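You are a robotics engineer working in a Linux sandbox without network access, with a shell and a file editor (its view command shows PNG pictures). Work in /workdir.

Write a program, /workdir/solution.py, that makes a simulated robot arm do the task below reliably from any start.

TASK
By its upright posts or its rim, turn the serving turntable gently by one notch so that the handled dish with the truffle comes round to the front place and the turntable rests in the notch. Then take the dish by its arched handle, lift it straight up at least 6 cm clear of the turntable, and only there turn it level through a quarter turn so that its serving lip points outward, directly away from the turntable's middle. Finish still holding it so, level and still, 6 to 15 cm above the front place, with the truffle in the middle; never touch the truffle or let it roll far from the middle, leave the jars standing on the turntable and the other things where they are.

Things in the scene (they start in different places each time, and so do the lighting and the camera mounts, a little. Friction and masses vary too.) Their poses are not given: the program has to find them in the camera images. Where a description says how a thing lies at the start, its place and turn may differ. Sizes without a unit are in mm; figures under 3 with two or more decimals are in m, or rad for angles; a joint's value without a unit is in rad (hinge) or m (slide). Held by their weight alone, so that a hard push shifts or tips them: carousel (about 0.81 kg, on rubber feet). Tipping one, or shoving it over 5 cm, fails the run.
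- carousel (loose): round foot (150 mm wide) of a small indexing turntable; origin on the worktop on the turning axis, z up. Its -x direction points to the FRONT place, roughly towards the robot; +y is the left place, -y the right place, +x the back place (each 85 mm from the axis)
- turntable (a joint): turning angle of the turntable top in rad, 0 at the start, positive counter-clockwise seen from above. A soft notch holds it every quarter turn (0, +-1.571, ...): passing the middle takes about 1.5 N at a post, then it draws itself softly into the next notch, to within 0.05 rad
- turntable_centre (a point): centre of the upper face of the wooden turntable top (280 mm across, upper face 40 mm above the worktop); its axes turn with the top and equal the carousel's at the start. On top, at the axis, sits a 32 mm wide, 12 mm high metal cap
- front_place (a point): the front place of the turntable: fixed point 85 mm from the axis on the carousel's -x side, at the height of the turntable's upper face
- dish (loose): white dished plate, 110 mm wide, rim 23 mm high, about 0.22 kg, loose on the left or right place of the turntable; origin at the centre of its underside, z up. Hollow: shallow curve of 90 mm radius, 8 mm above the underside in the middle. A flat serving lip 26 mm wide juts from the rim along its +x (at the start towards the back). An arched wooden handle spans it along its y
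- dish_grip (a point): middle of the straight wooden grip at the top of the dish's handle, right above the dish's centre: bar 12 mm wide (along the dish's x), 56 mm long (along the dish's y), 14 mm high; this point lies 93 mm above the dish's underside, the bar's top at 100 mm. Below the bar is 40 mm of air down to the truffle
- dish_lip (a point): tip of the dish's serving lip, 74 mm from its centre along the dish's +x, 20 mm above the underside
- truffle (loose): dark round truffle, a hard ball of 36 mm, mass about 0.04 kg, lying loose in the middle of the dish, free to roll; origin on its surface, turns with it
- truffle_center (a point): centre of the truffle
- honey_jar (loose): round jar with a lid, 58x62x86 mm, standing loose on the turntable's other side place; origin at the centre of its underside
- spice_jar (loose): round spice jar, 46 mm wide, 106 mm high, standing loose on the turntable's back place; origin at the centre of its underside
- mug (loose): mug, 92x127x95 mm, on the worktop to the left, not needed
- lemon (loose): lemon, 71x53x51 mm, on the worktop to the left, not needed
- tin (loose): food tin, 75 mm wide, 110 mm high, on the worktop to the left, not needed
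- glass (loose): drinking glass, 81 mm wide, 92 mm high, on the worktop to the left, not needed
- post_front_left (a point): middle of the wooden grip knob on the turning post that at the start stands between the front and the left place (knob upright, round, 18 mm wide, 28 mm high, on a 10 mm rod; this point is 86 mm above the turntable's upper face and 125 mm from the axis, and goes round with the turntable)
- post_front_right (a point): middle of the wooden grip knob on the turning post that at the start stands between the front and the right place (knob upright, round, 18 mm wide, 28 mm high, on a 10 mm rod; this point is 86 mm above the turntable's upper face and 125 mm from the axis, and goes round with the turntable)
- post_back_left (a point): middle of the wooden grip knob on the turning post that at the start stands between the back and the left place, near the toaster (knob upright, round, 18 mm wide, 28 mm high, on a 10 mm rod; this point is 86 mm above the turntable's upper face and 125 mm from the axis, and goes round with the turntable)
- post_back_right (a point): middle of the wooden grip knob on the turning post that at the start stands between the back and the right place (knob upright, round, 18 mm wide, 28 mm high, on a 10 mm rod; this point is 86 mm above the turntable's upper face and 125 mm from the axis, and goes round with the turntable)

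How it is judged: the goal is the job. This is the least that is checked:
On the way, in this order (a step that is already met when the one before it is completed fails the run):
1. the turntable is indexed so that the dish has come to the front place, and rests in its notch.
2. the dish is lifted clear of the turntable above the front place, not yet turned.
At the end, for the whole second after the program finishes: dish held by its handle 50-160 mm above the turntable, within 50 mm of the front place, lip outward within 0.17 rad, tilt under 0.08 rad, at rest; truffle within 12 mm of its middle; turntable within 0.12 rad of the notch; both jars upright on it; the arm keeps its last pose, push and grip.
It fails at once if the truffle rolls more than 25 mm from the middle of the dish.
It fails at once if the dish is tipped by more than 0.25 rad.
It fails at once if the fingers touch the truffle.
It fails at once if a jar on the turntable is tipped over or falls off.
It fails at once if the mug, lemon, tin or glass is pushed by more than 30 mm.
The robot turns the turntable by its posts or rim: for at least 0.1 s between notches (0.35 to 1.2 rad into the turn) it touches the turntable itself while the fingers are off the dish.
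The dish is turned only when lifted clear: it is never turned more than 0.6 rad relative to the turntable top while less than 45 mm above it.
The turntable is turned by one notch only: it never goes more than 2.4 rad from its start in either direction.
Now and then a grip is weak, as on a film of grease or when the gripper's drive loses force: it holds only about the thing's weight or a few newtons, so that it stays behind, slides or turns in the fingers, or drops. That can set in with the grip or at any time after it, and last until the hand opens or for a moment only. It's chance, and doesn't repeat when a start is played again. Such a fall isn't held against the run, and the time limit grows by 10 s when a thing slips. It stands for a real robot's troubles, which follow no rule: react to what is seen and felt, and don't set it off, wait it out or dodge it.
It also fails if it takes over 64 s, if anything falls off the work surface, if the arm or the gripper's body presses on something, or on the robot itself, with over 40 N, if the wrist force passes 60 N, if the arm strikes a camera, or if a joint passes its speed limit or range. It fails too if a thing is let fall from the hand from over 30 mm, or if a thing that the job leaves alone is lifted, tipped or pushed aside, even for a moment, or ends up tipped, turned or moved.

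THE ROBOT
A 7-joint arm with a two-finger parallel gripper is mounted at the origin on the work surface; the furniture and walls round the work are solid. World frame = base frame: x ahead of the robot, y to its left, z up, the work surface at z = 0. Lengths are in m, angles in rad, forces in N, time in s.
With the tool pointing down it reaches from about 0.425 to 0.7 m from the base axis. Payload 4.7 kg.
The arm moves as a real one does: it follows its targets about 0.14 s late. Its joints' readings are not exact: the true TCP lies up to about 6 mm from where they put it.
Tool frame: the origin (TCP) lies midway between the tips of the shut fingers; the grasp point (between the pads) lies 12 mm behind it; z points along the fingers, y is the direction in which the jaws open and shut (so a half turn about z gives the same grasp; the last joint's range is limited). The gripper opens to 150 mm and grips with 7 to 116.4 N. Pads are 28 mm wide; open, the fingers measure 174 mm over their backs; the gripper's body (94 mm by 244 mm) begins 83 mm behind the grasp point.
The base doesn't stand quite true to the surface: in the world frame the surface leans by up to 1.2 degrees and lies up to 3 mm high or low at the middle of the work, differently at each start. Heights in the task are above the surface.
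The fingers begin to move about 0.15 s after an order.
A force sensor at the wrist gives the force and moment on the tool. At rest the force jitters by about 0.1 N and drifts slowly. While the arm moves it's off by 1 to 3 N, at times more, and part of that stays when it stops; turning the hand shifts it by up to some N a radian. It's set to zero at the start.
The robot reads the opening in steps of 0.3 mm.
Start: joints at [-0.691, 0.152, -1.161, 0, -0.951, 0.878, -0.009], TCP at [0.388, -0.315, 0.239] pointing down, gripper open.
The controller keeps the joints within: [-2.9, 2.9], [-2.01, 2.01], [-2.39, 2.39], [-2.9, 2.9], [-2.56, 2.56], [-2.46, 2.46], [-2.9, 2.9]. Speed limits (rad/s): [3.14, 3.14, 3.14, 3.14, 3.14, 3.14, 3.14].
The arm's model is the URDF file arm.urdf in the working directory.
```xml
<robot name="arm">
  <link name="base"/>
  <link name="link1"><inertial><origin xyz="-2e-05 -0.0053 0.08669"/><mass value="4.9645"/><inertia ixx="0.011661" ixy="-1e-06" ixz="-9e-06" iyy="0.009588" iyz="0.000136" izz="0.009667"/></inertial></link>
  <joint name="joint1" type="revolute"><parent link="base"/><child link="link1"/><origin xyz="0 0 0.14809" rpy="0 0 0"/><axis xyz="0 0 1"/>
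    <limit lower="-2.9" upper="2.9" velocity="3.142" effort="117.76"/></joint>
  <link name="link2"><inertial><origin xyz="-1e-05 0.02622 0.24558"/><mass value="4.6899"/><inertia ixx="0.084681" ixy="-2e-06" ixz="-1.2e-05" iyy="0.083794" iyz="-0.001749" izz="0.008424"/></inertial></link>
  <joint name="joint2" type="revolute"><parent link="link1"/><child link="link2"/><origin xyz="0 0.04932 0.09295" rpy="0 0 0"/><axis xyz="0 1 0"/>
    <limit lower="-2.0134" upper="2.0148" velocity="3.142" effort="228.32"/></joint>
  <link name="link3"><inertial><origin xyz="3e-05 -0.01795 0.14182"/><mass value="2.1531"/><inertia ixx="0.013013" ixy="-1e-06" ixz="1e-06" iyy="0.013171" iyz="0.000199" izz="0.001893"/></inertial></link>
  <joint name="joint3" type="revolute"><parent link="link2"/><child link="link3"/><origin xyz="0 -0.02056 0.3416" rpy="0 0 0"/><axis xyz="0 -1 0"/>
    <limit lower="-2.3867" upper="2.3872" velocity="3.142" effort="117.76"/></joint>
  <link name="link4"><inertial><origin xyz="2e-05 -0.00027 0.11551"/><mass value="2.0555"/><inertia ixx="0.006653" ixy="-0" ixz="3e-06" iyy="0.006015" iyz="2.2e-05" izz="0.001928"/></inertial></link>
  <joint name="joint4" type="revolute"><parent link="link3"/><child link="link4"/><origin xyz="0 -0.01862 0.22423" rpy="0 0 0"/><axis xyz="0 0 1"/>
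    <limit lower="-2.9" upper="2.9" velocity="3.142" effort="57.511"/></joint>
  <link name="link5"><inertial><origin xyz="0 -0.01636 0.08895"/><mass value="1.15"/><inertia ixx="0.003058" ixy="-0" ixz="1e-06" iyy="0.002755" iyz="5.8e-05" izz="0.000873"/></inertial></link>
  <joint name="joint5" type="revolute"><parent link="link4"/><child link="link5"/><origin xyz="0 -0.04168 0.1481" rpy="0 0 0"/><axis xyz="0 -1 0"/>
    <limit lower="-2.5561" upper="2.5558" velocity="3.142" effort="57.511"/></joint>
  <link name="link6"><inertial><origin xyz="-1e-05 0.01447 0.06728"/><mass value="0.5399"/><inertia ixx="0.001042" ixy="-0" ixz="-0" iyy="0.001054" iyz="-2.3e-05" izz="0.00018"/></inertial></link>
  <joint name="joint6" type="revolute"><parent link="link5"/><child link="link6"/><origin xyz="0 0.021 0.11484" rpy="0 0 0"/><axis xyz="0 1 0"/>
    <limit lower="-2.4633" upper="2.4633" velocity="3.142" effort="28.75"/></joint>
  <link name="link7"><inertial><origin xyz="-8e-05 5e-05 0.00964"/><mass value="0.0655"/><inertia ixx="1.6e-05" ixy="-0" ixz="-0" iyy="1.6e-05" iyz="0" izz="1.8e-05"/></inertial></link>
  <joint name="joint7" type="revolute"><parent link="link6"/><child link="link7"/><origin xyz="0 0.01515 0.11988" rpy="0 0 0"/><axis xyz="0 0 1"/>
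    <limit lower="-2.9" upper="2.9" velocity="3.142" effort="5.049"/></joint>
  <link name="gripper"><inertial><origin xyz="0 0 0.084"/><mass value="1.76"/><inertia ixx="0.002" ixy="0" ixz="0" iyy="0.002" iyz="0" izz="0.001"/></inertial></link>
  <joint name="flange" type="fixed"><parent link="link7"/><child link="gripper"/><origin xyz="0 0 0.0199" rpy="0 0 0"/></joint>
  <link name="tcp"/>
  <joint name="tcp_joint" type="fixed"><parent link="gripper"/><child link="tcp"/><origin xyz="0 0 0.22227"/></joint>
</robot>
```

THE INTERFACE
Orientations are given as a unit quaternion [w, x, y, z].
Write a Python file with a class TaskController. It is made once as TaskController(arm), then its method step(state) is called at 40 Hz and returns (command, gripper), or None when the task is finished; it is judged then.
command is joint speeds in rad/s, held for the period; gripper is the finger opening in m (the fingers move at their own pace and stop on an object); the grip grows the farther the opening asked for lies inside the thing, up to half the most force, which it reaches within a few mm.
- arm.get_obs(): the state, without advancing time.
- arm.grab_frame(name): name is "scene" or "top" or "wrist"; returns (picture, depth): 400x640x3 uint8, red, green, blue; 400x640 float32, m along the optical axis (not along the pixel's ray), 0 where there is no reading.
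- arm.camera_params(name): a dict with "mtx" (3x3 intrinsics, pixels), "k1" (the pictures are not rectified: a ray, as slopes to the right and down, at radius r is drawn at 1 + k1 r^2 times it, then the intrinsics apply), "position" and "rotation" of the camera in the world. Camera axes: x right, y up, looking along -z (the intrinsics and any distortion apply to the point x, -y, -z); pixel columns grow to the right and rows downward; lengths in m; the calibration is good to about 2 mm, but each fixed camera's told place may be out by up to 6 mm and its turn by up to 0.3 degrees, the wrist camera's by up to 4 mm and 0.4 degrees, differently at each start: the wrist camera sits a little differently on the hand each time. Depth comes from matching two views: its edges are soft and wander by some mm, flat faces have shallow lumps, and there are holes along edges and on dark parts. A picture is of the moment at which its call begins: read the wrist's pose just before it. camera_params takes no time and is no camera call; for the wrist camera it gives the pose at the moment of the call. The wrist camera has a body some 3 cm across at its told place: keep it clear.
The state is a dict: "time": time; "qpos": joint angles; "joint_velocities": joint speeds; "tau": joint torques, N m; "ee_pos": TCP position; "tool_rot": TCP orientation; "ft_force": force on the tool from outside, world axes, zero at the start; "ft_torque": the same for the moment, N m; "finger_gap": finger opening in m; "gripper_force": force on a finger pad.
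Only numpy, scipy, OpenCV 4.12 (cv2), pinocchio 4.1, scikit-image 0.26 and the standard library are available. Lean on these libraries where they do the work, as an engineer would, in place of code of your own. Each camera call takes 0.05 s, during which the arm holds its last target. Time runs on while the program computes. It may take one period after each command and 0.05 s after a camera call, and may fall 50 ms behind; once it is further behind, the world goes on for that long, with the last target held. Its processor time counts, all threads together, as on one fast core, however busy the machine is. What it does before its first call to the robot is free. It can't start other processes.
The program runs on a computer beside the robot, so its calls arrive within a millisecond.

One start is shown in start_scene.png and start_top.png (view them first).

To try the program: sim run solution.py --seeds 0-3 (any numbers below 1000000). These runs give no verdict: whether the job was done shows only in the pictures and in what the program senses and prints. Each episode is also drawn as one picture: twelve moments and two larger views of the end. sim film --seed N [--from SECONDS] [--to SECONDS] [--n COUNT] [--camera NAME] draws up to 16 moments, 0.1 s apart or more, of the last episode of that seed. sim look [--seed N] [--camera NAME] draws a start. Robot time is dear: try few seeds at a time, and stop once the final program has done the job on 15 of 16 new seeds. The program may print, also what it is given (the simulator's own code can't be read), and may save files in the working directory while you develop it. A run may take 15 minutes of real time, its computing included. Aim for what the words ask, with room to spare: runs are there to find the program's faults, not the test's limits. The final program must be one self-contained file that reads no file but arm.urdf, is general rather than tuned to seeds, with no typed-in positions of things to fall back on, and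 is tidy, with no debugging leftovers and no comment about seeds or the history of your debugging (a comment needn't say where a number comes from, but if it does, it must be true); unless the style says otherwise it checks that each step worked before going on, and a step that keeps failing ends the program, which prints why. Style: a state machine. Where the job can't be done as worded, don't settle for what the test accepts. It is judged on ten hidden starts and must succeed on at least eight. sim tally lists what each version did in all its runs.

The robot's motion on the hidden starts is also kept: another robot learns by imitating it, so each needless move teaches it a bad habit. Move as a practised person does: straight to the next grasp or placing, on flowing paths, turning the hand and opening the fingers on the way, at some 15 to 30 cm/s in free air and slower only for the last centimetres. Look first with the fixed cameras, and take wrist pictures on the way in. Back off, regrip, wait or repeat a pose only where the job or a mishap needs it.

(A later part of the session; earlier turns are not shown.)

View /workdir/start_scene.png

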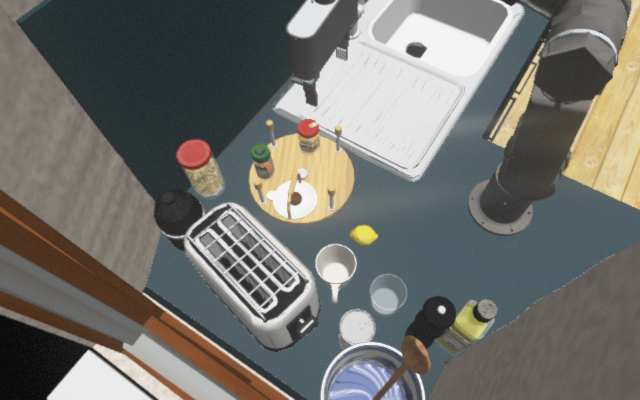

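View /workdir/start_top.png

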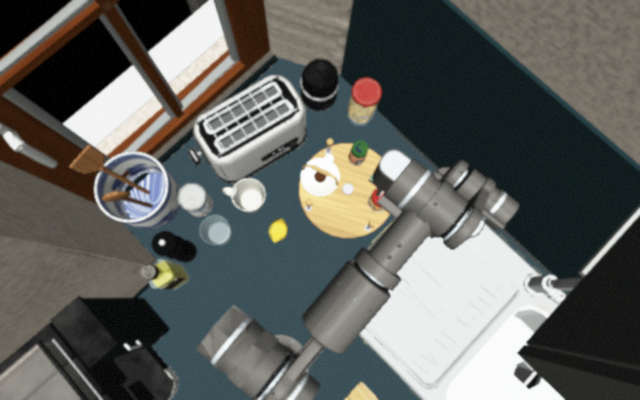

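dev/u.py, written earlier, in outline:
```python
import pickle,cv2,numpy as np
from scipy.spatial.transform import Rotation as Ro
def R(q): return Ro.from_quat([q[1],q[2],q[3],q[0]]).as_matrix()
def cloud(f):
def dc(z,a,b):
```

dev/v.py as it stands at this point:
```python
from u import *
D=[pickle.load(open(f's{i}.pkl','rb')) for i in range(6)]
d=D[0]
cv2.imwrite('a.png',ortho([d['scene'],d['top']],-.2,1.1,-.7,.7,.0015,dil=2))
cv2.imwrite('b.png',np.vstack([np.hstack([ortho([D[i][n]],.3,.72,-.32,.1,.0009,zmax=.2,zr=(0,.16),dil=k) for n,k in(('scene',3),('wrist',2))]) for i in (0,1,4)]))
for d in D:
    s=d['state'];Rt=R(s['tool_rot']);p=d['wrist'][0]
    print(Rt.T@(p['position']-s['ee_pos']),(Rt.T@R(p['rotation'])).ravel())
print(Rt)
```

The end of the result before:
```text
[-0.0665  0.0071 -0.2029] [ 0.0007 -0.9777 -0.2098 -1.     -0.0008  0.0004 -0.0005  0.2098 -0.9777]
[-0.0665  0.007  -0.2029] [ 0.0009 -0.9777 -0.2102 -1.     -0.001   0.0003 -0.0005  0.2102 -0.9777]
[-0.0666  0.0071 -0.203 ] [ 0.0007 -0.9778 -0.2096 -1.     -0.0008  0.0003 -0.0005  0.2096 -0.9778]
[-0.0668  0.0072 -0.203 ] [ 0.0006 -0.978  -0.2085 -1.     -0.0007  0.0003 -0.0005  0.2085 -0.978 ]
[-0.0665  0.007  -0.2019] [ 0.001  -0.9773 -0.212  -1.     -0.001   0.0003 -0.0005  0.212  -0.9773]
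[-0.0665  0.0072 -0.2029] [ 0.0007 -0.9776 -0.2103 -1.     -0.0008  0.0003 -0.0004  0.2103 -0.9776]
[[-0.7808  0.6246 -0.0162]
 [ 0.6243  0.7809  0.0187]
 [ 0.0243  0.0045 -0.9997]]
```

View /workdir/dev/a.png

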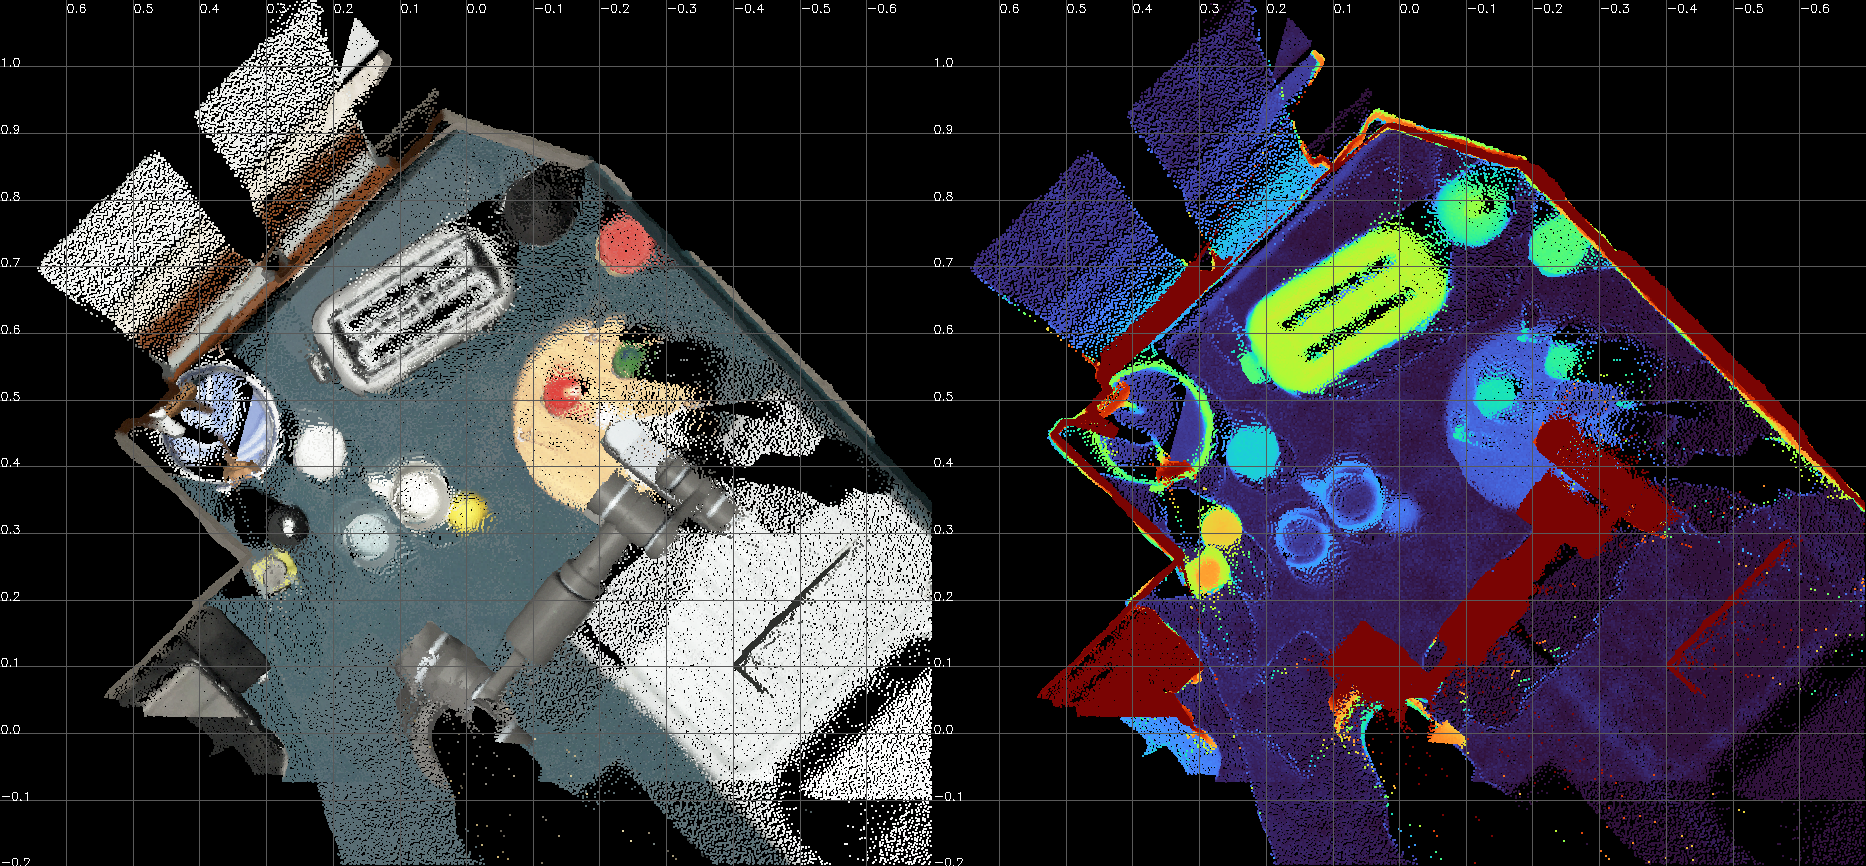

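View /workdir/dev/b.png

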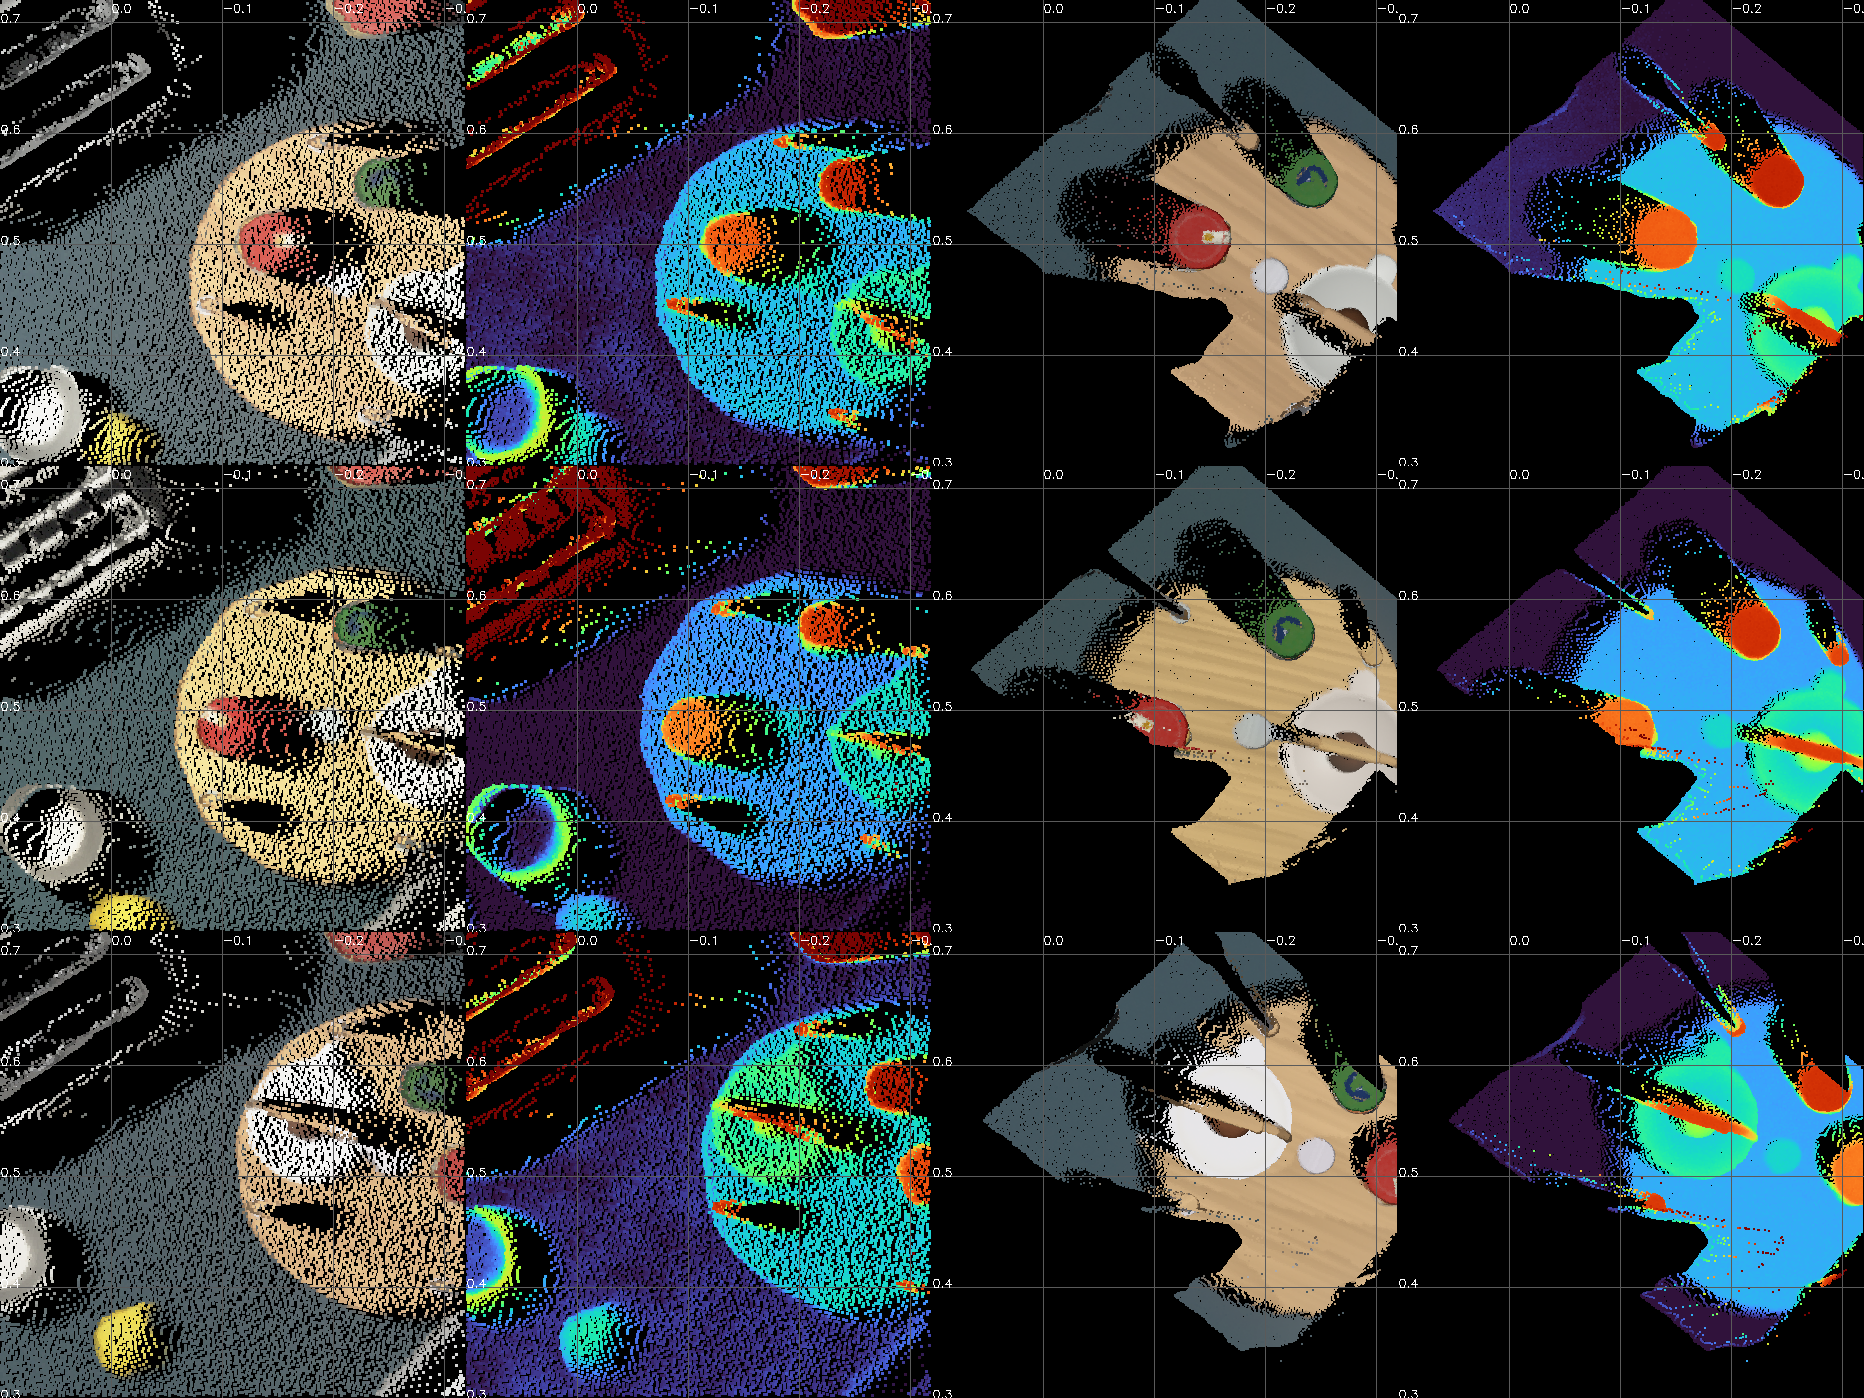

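```bash
cd /workdir; cat > dev/probe.py <<'E'
import numpy as np, pickle, pinocchio as pin
from scipy.spatial.transform import Rotation as Ro
M=pin.buildModelFromUrdf('arm.urdf');Dt=M.createData();F=M.getFrameId('tcp')
def fk(q):
    pin.framesForwardKinematics(M,Dt,q);return Dt.oMf[F].translation.copy(),Dt.oMf[F].rotation.copy()
def ik(q,p,R):
    q=q.copy()
    for _ in range(3):
        a,b=fk(q);J=pin.computeFrameJacobian(M,Dt,q,F,pin.LOCAL_WORLD_ALIGNED)
        q+=np.linalg.pinv(J)@np.r_[p-a,pin.log3(R@b.T)]
    return q
def down(y): return Ro.from_euler('z',y).as_matrix()@np.diag([-1.,1,-1])
class TaskController:
    def __init__(s, arm): s.arm=arm;s.g=s.run();s.log=[];s.fr=[]
    def step(s, st):
        s.st=st
        return next(s.g,None)
    def shot(s):
        s.fr.append((s.arm.get_obs(),(s.arm.camera_params('wrist'),)+tuple(s.arm.grab_frame('wrist'))))
    def run(s):
        q=s.st['qpos'].copy();s.shot()
        for i in range(20):
            s.log.append((s.st,q.copy()));yield np.zeros(7),.15
        s.shot()
        for p,y,g,mid in [((.40,-.2,.2),-.4,.15,0),((.43,-.1,.2),-.4,.05,1),((.40,-.2,.2),-.4,.05,1),((.36,-.26,.2),-.4,.021,0),((.40,-.2,.2),-.4,.012,0),((.34,-.15,.18),-.4,0.0,0),((.34,-.15,.3),-.4,.05,0)]:
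            p0,R0=fk(q);w=pin.log3(down(y)@R0.T)
            for i in range(1,71):
                u=min(i/40,1);u=u**3*(10-15*u+6*u*u)
                qn=ik(q,p0+u*(np.array(p)-p0),pin.exp3(w*u)@R0)
                s.log.append((s.st,q.copy()))
                if mid and i==22: s.shot()
                v=(qn-q)*40;q=qn
                yield v,g
            s.shot()
        pickle.dump((s.log,s.fr),open('dev/probe.pkl','wb'))
E
sim run dev/probe.py --seeds 0; cd dev; cat >> u.py <<'E'
def plot(t,series,fn,W=1700,h=190):
    cols=[(0,0,220),(0,150,0),(220,0,0),(0,160,200),(200,0,200),(160,160,0),(0,0,0)];out=[]
    t=np.array(t);X=60+(t-t[0])/(t[-1]-t[0])*(W-70)
    for n,y in series:
        y=np.array(y,float).reshape(len(t),-1);a,b=np.nanmin(y),np.nanmax(y)+1e-9;im=np.full((h,W,3),255,np.uint8)
        for s in np.arange(np.ceil(t[0]*2)/2,t[-1],.5):
            x=int(np.interp(s,t,X));cv2.line(im,(x,0),(x,h),(225,225,225));cv2.putText(im,'%g'%s,(x,h-2),0,.35,(0,0,0))
        f=lambda v:h-12-(v-a)/(b-a)*(h-24)
        for v in np.linspace(a,b,5): cv2.putText(im,'%.4g'%v,(0,int(f(v))+4),0,.38,(0,0,0));cv2.line(im,(60,int(f(v))),(W,int(f(v))),(235,235,235))
        if a<0<b: cv2.line(im,(60,int(f(0))),(W,int(f(0))),(150,150,150))
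        for k in range(y.shape[1]): cv2.polylines(im,[np.int32(np.c_[X,f(y[:,k])])],False,cols[k],1,cv2.LINE_AA)
        cv2.putText(im,n,(70,14),0,.5,(0,0,0));im[-1]=0;out.append(im)
    cv2.imwrite(fn,np.vstack(out))
E
cat > v.py <<'E'
from u import *
import os;os.chdir('..');from probe import fk;os.chdir('dev')
log,fr=pickle.load(open('probe.pkl','rb'))
g=lambda k:np.array([s[k] for s,_ in log]);t=g('time');Q=np.array([q for _,q in log])
Qd=np.array([np.interp(t-.14,t,Q[:,k]) for k in range(7)]).T
plot(t,[('pos',g('ee_pos')),('q-qcmd(delayed)',g('qpos')-Qd),('perr mm',1e3*(g('ee_pos')-[fk(q)[0] for q in Qd])),('qd',g('joint_velocities')),('F',g('ft_force')),('T',g('ft_torque')),('gap',g('finger_gap'))],'a.png')
for s,f in fr:
    Rt=R(s['tool_rot']);p=f[0];P=cloud(f);hsv=cv2.cvtColor(f[1],cv2.COLOR_RGB2HSV)
    k=(np.hypot(P[...,0]-.473,P[...,1]+.203)<.024)&(hsv[...,1]<40)&(f[2]>0)&(P[...,2]<.07);z=np.median(P[k][:,2]);k&=P[...,2]>z-.002
    print('%.2f'%s['time'],s['ee_pos'],np.abs(fk(s['qpos'])[0]-s['ee_pos']).max().round(4),Rt.T@(p['position']-s['ee_pos']),Ro.from_matrix(Rt.T@R(p['rotation'])).as_rotvec(),k.sum(),P[k].mean(0))
im=[f[1][...,::-1] for s,f in fr];im+=[im[0]*0]*(12-len(im))
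cv2.imwrite('b.png',np.vstack([np.hstack(im[i:i+3]) for i in (0,3,6,9)]))
E
python v.py
```

View /workdir/dev/a.png

View /workdir/dev/b.png

```text
seed 0: ran (14.6 s)
  peaks (forces smoothed over 0.04 s; joint_speed as a share of its limit): {'wrist_N': 6.45, 'joint_speed': 0.18}
seed 0 drawn, picture: /workdir/pics/film_7_0.png
1 run
0.00 [ 0.3864 -0.3077  0.2295] 0.0 [-0.0665  0.007  -0.2018] [ 2.1096 -2.1078 -0.2267] 698 [ 0.4714 -0.2055  0.0508]
0.55 [ 0.3868 -0.3079  0.2304] 0.0 [-0.0665  0.007  -0.2018] [ 2.1099 -2.1078 -0.2265] 670 [ 0.4717 -0.2062  0.0509]
2.35 [ 0.4039 -0.2069  0.2088] 0.0 [-0.0665  0.007  -0.2019] [ 2.1098 -2.1078 -0.2266] 777 [ 0.4704 -0.2061  0.0497]
2.92 [ 0.4131 -0.1772  0.2088] 0.0 [-0.0665  0.007  -0.2018] [ 2.1097 -2.1078 -0.2267] 815 [ 0.4705 -0.2065  0.049 ]
4.20 [ 0.4348 -0.1053  0.2082] 0.0 [-0.0665  0.007  -0.2018] [ 2.1098 -2.1078 -0.2267] 869 [ 0.469  -0.2052  0.0486]
4.78 [ 0.4252 -0.139   0.208 ] 0.0 [-0.0665  0.0071 -0.2018] [ 2.1097 -2.1079 -0.2266] 846 [ 0.4694 -0.206   0.0488]
6.05 [ 0.4045 -0.2057  0.2088] 0.0 [-0.0665  0.007  -0.2018] [ 2.1098 -2.1078 -0.2266] 822 [ 0.47   -0.2062  0.0496]
7.85 [ 0.3638 -0.2659  0.2086] 0.0 [-0.0665  0.007  -0.2018] [ 2.1098 -2.1078 -0.2266] 873 [ 0.4709 -0.2063  0.0501]
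9.65 [ 0.4039 -0.2069  0.2087] 0.0 [-0.0665  0.0071 -0.2018] [ 2.1097 -2.1079 -0.2266] 783 [ 0.4703 -0.2062  0.0495]
11.45 [ 0.3447 -0.1567  0.1881] 0.0 [-0.0665  0.007  -0.2018] [ 2.1098 -2.1078 -0.2266] 1077 [ 0.4696 -0.2065  0.0488]
13.25 [ 0.3426 -0.1556  0.308 ] 0.0 [-0.0665  0.007  -0.2018] [ 2.1097 -2.1077 -0.2268] 558 [ 0.4685 -0.2057  0.0486]
```

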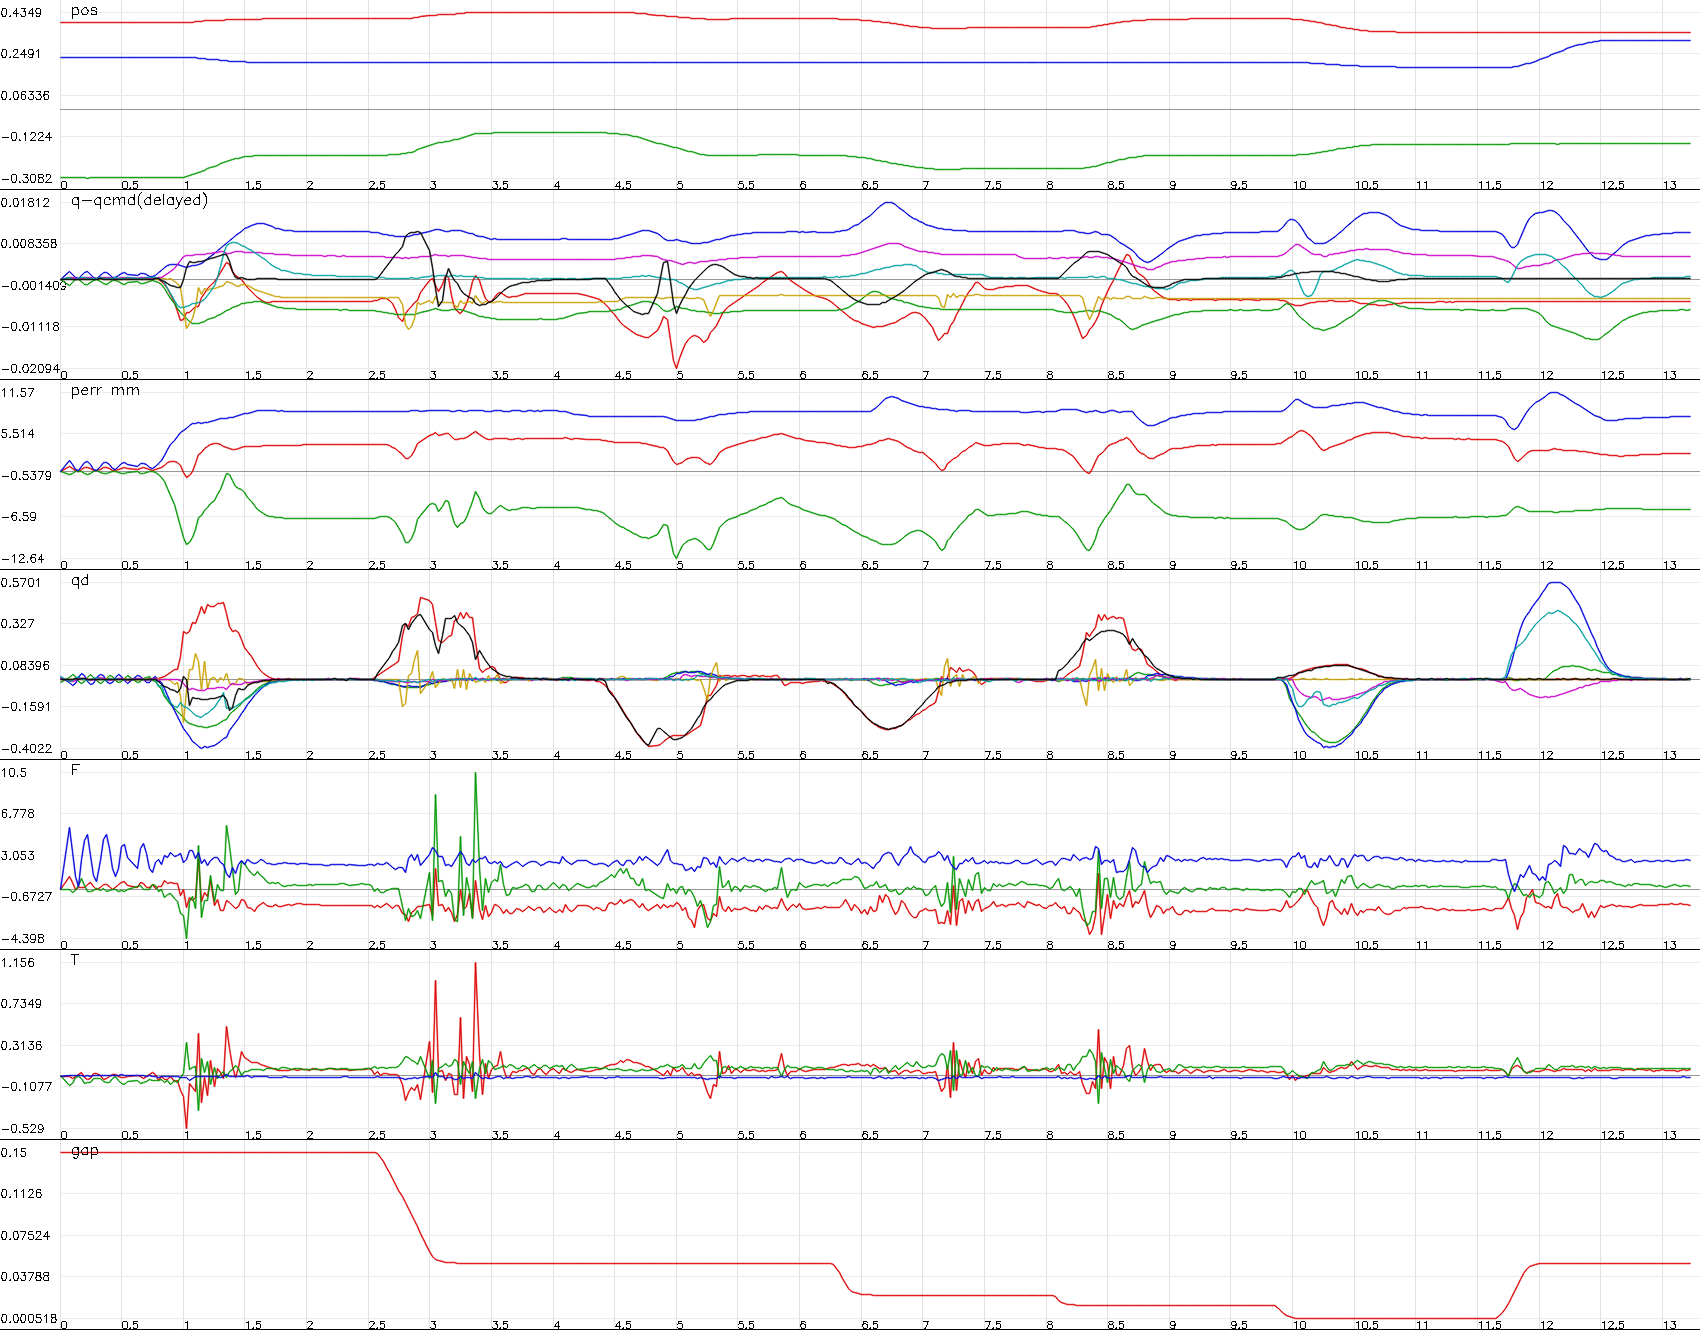

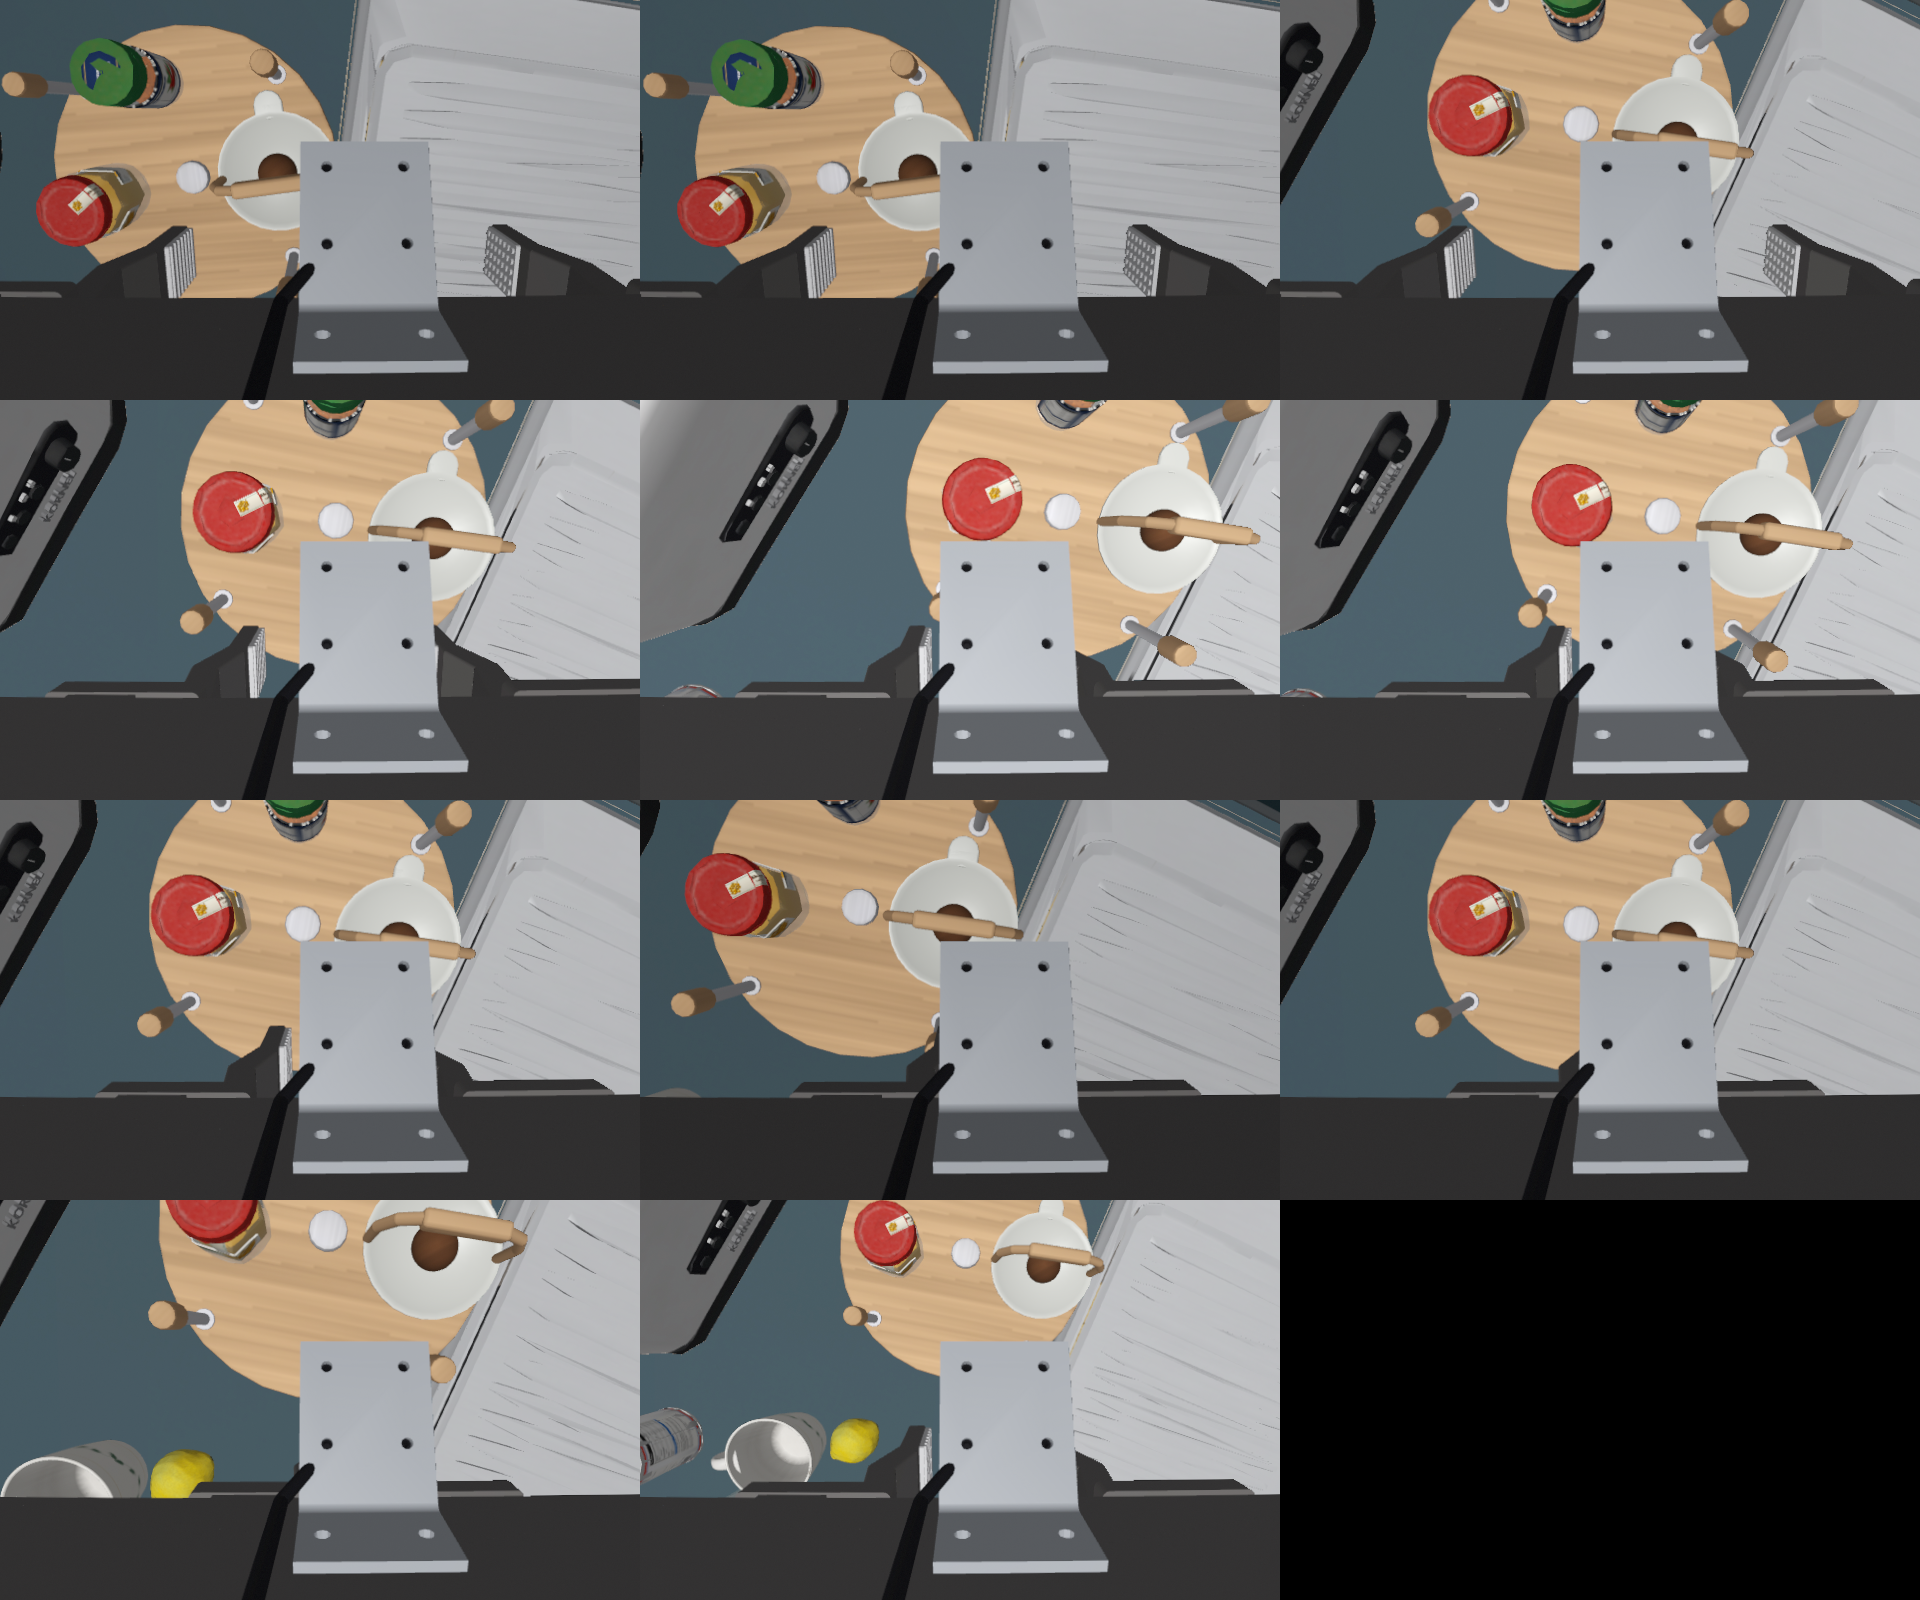

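```bash
cd /workdir/dev; cat > v.py <<'E'
from u import *
D=[pickle.load(open(f's{i}.pkl','rb')) for i in range(6)]
Rm=Ro.from_rotvec([2.1098,-2.1078,-0.2266]).as_quat()[[3,0,1,2]]
rows=[]
for d in D:
    p,img,z=d['wrist'];P=cloud((dict(p,position=np.array([-.0665,.007,-.2018]),rotation=Rm),img,z))
    k=(z>0)&(P[...,2]>-.06)&(P[...,2]<.03)&(abs(P[...,0])<.04)
    Q=P[k];C=img[k]
    a=np.full((270,900,3),(80,40,0),np.uint8)
    for q,c in zip(Q,C):
        s=np.sign(q[1]);c=tuple(int(x) for x in np.clip(c[::-1]*1.5,0,255))
        cv2.circle(a,(int(220-s*110-(q[1]-s*.075)*3000),int(180+q[2]*3000)),1,c,-1)
        cv2.circle(a,(int(660-s*110+q[0]*3000),int(180+q[2]*3000)),1,c,-1)
    for x in (110,330,550-42,550+42,770-42,770+42): cv2.line(a,(x,0),(x,270),(0,0,255))
    cv2.line(a,(0,180),(900,180),(0,0,255))
    rows.append(np.hstack([a,cv2.resize(img[215:305,120:210,::-1],None,fx=3,fy=3),cv2.resize(img[215:305,470:560,::-1],None,fx=3,fy=3)]))
    o=[]
    for s in (1,-1):
        m=(abs(Q[:,1]-s*.075)<.008)&(Q[:,2]>-.02)&(Q[:,2]<-.006)&(abs(Q[:,0])<.007)
        m2=(abs(Q[:,1]-s*.075)<.012)&(Q[:,2]>-.02)&(Q[:,2]<-.006)
        m3=(abs(Q[:,1]-np.median(Q[m,1]))<.0015)&(abs(Q[:,0])<.008)
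        o+=[np.median(Q[m,1]),np.percentile(Q[m2,0],10),np.percentile(Q[m3,2],97)]
    B=P[170:230,340:390][z[170:230,340:390]>0]
    print(np.array(o)*1e3,np.median(B[:,2]))
    S=cloud(d['scene']);k=(np.hypot(S[...,0]-.65,S[...,1]-.0)<.1)&(d['scene'][2]>0);print('   toaster',np.percentile(S[k][:,2],[60,80,99]))
cv2.imwrite('a.png',np.vstack(rows))
E
python v.py
```

View /workdir/dev/a.png

```text
[ 74.2918 -10.8433  -6.5703 -76.7262 -10.0659  -4.2499] -0.1203931501295338
   toaster [0.2079 0.2122 0.2213]
[ 77.9842 -10.9401  -4.9907 -72.7334 -10.6247  -4.8677] -0.12008197332317602
   toaster [0.1958 0.2    0.2079]
[ 73.9255 -10.3308  -4.3806 -75.7763  -9.7644  -5.1648] -0.11909135998061687
   toaster [0.2018 0.2061 0.2151]
[ 75.1229 -12.7106  -6.3716 -75.4919 -13.013   -6.5591] -0.12193472274743598
   toaster [0.2073 0.2113 0.2199]
[ 75.2306 -13.6476  -1.1853 -75.5218 -13.6506  -1.6616] -0.11793680271657041
   toaster [0.2081 0.2124 0.22  ]
[ 74.6648 -16.1449  -1.0885 -76.1861 -15.3692  -3.1076] -0.12004301607318045
   toaster [0.2078 0.2123 0.2204]
```

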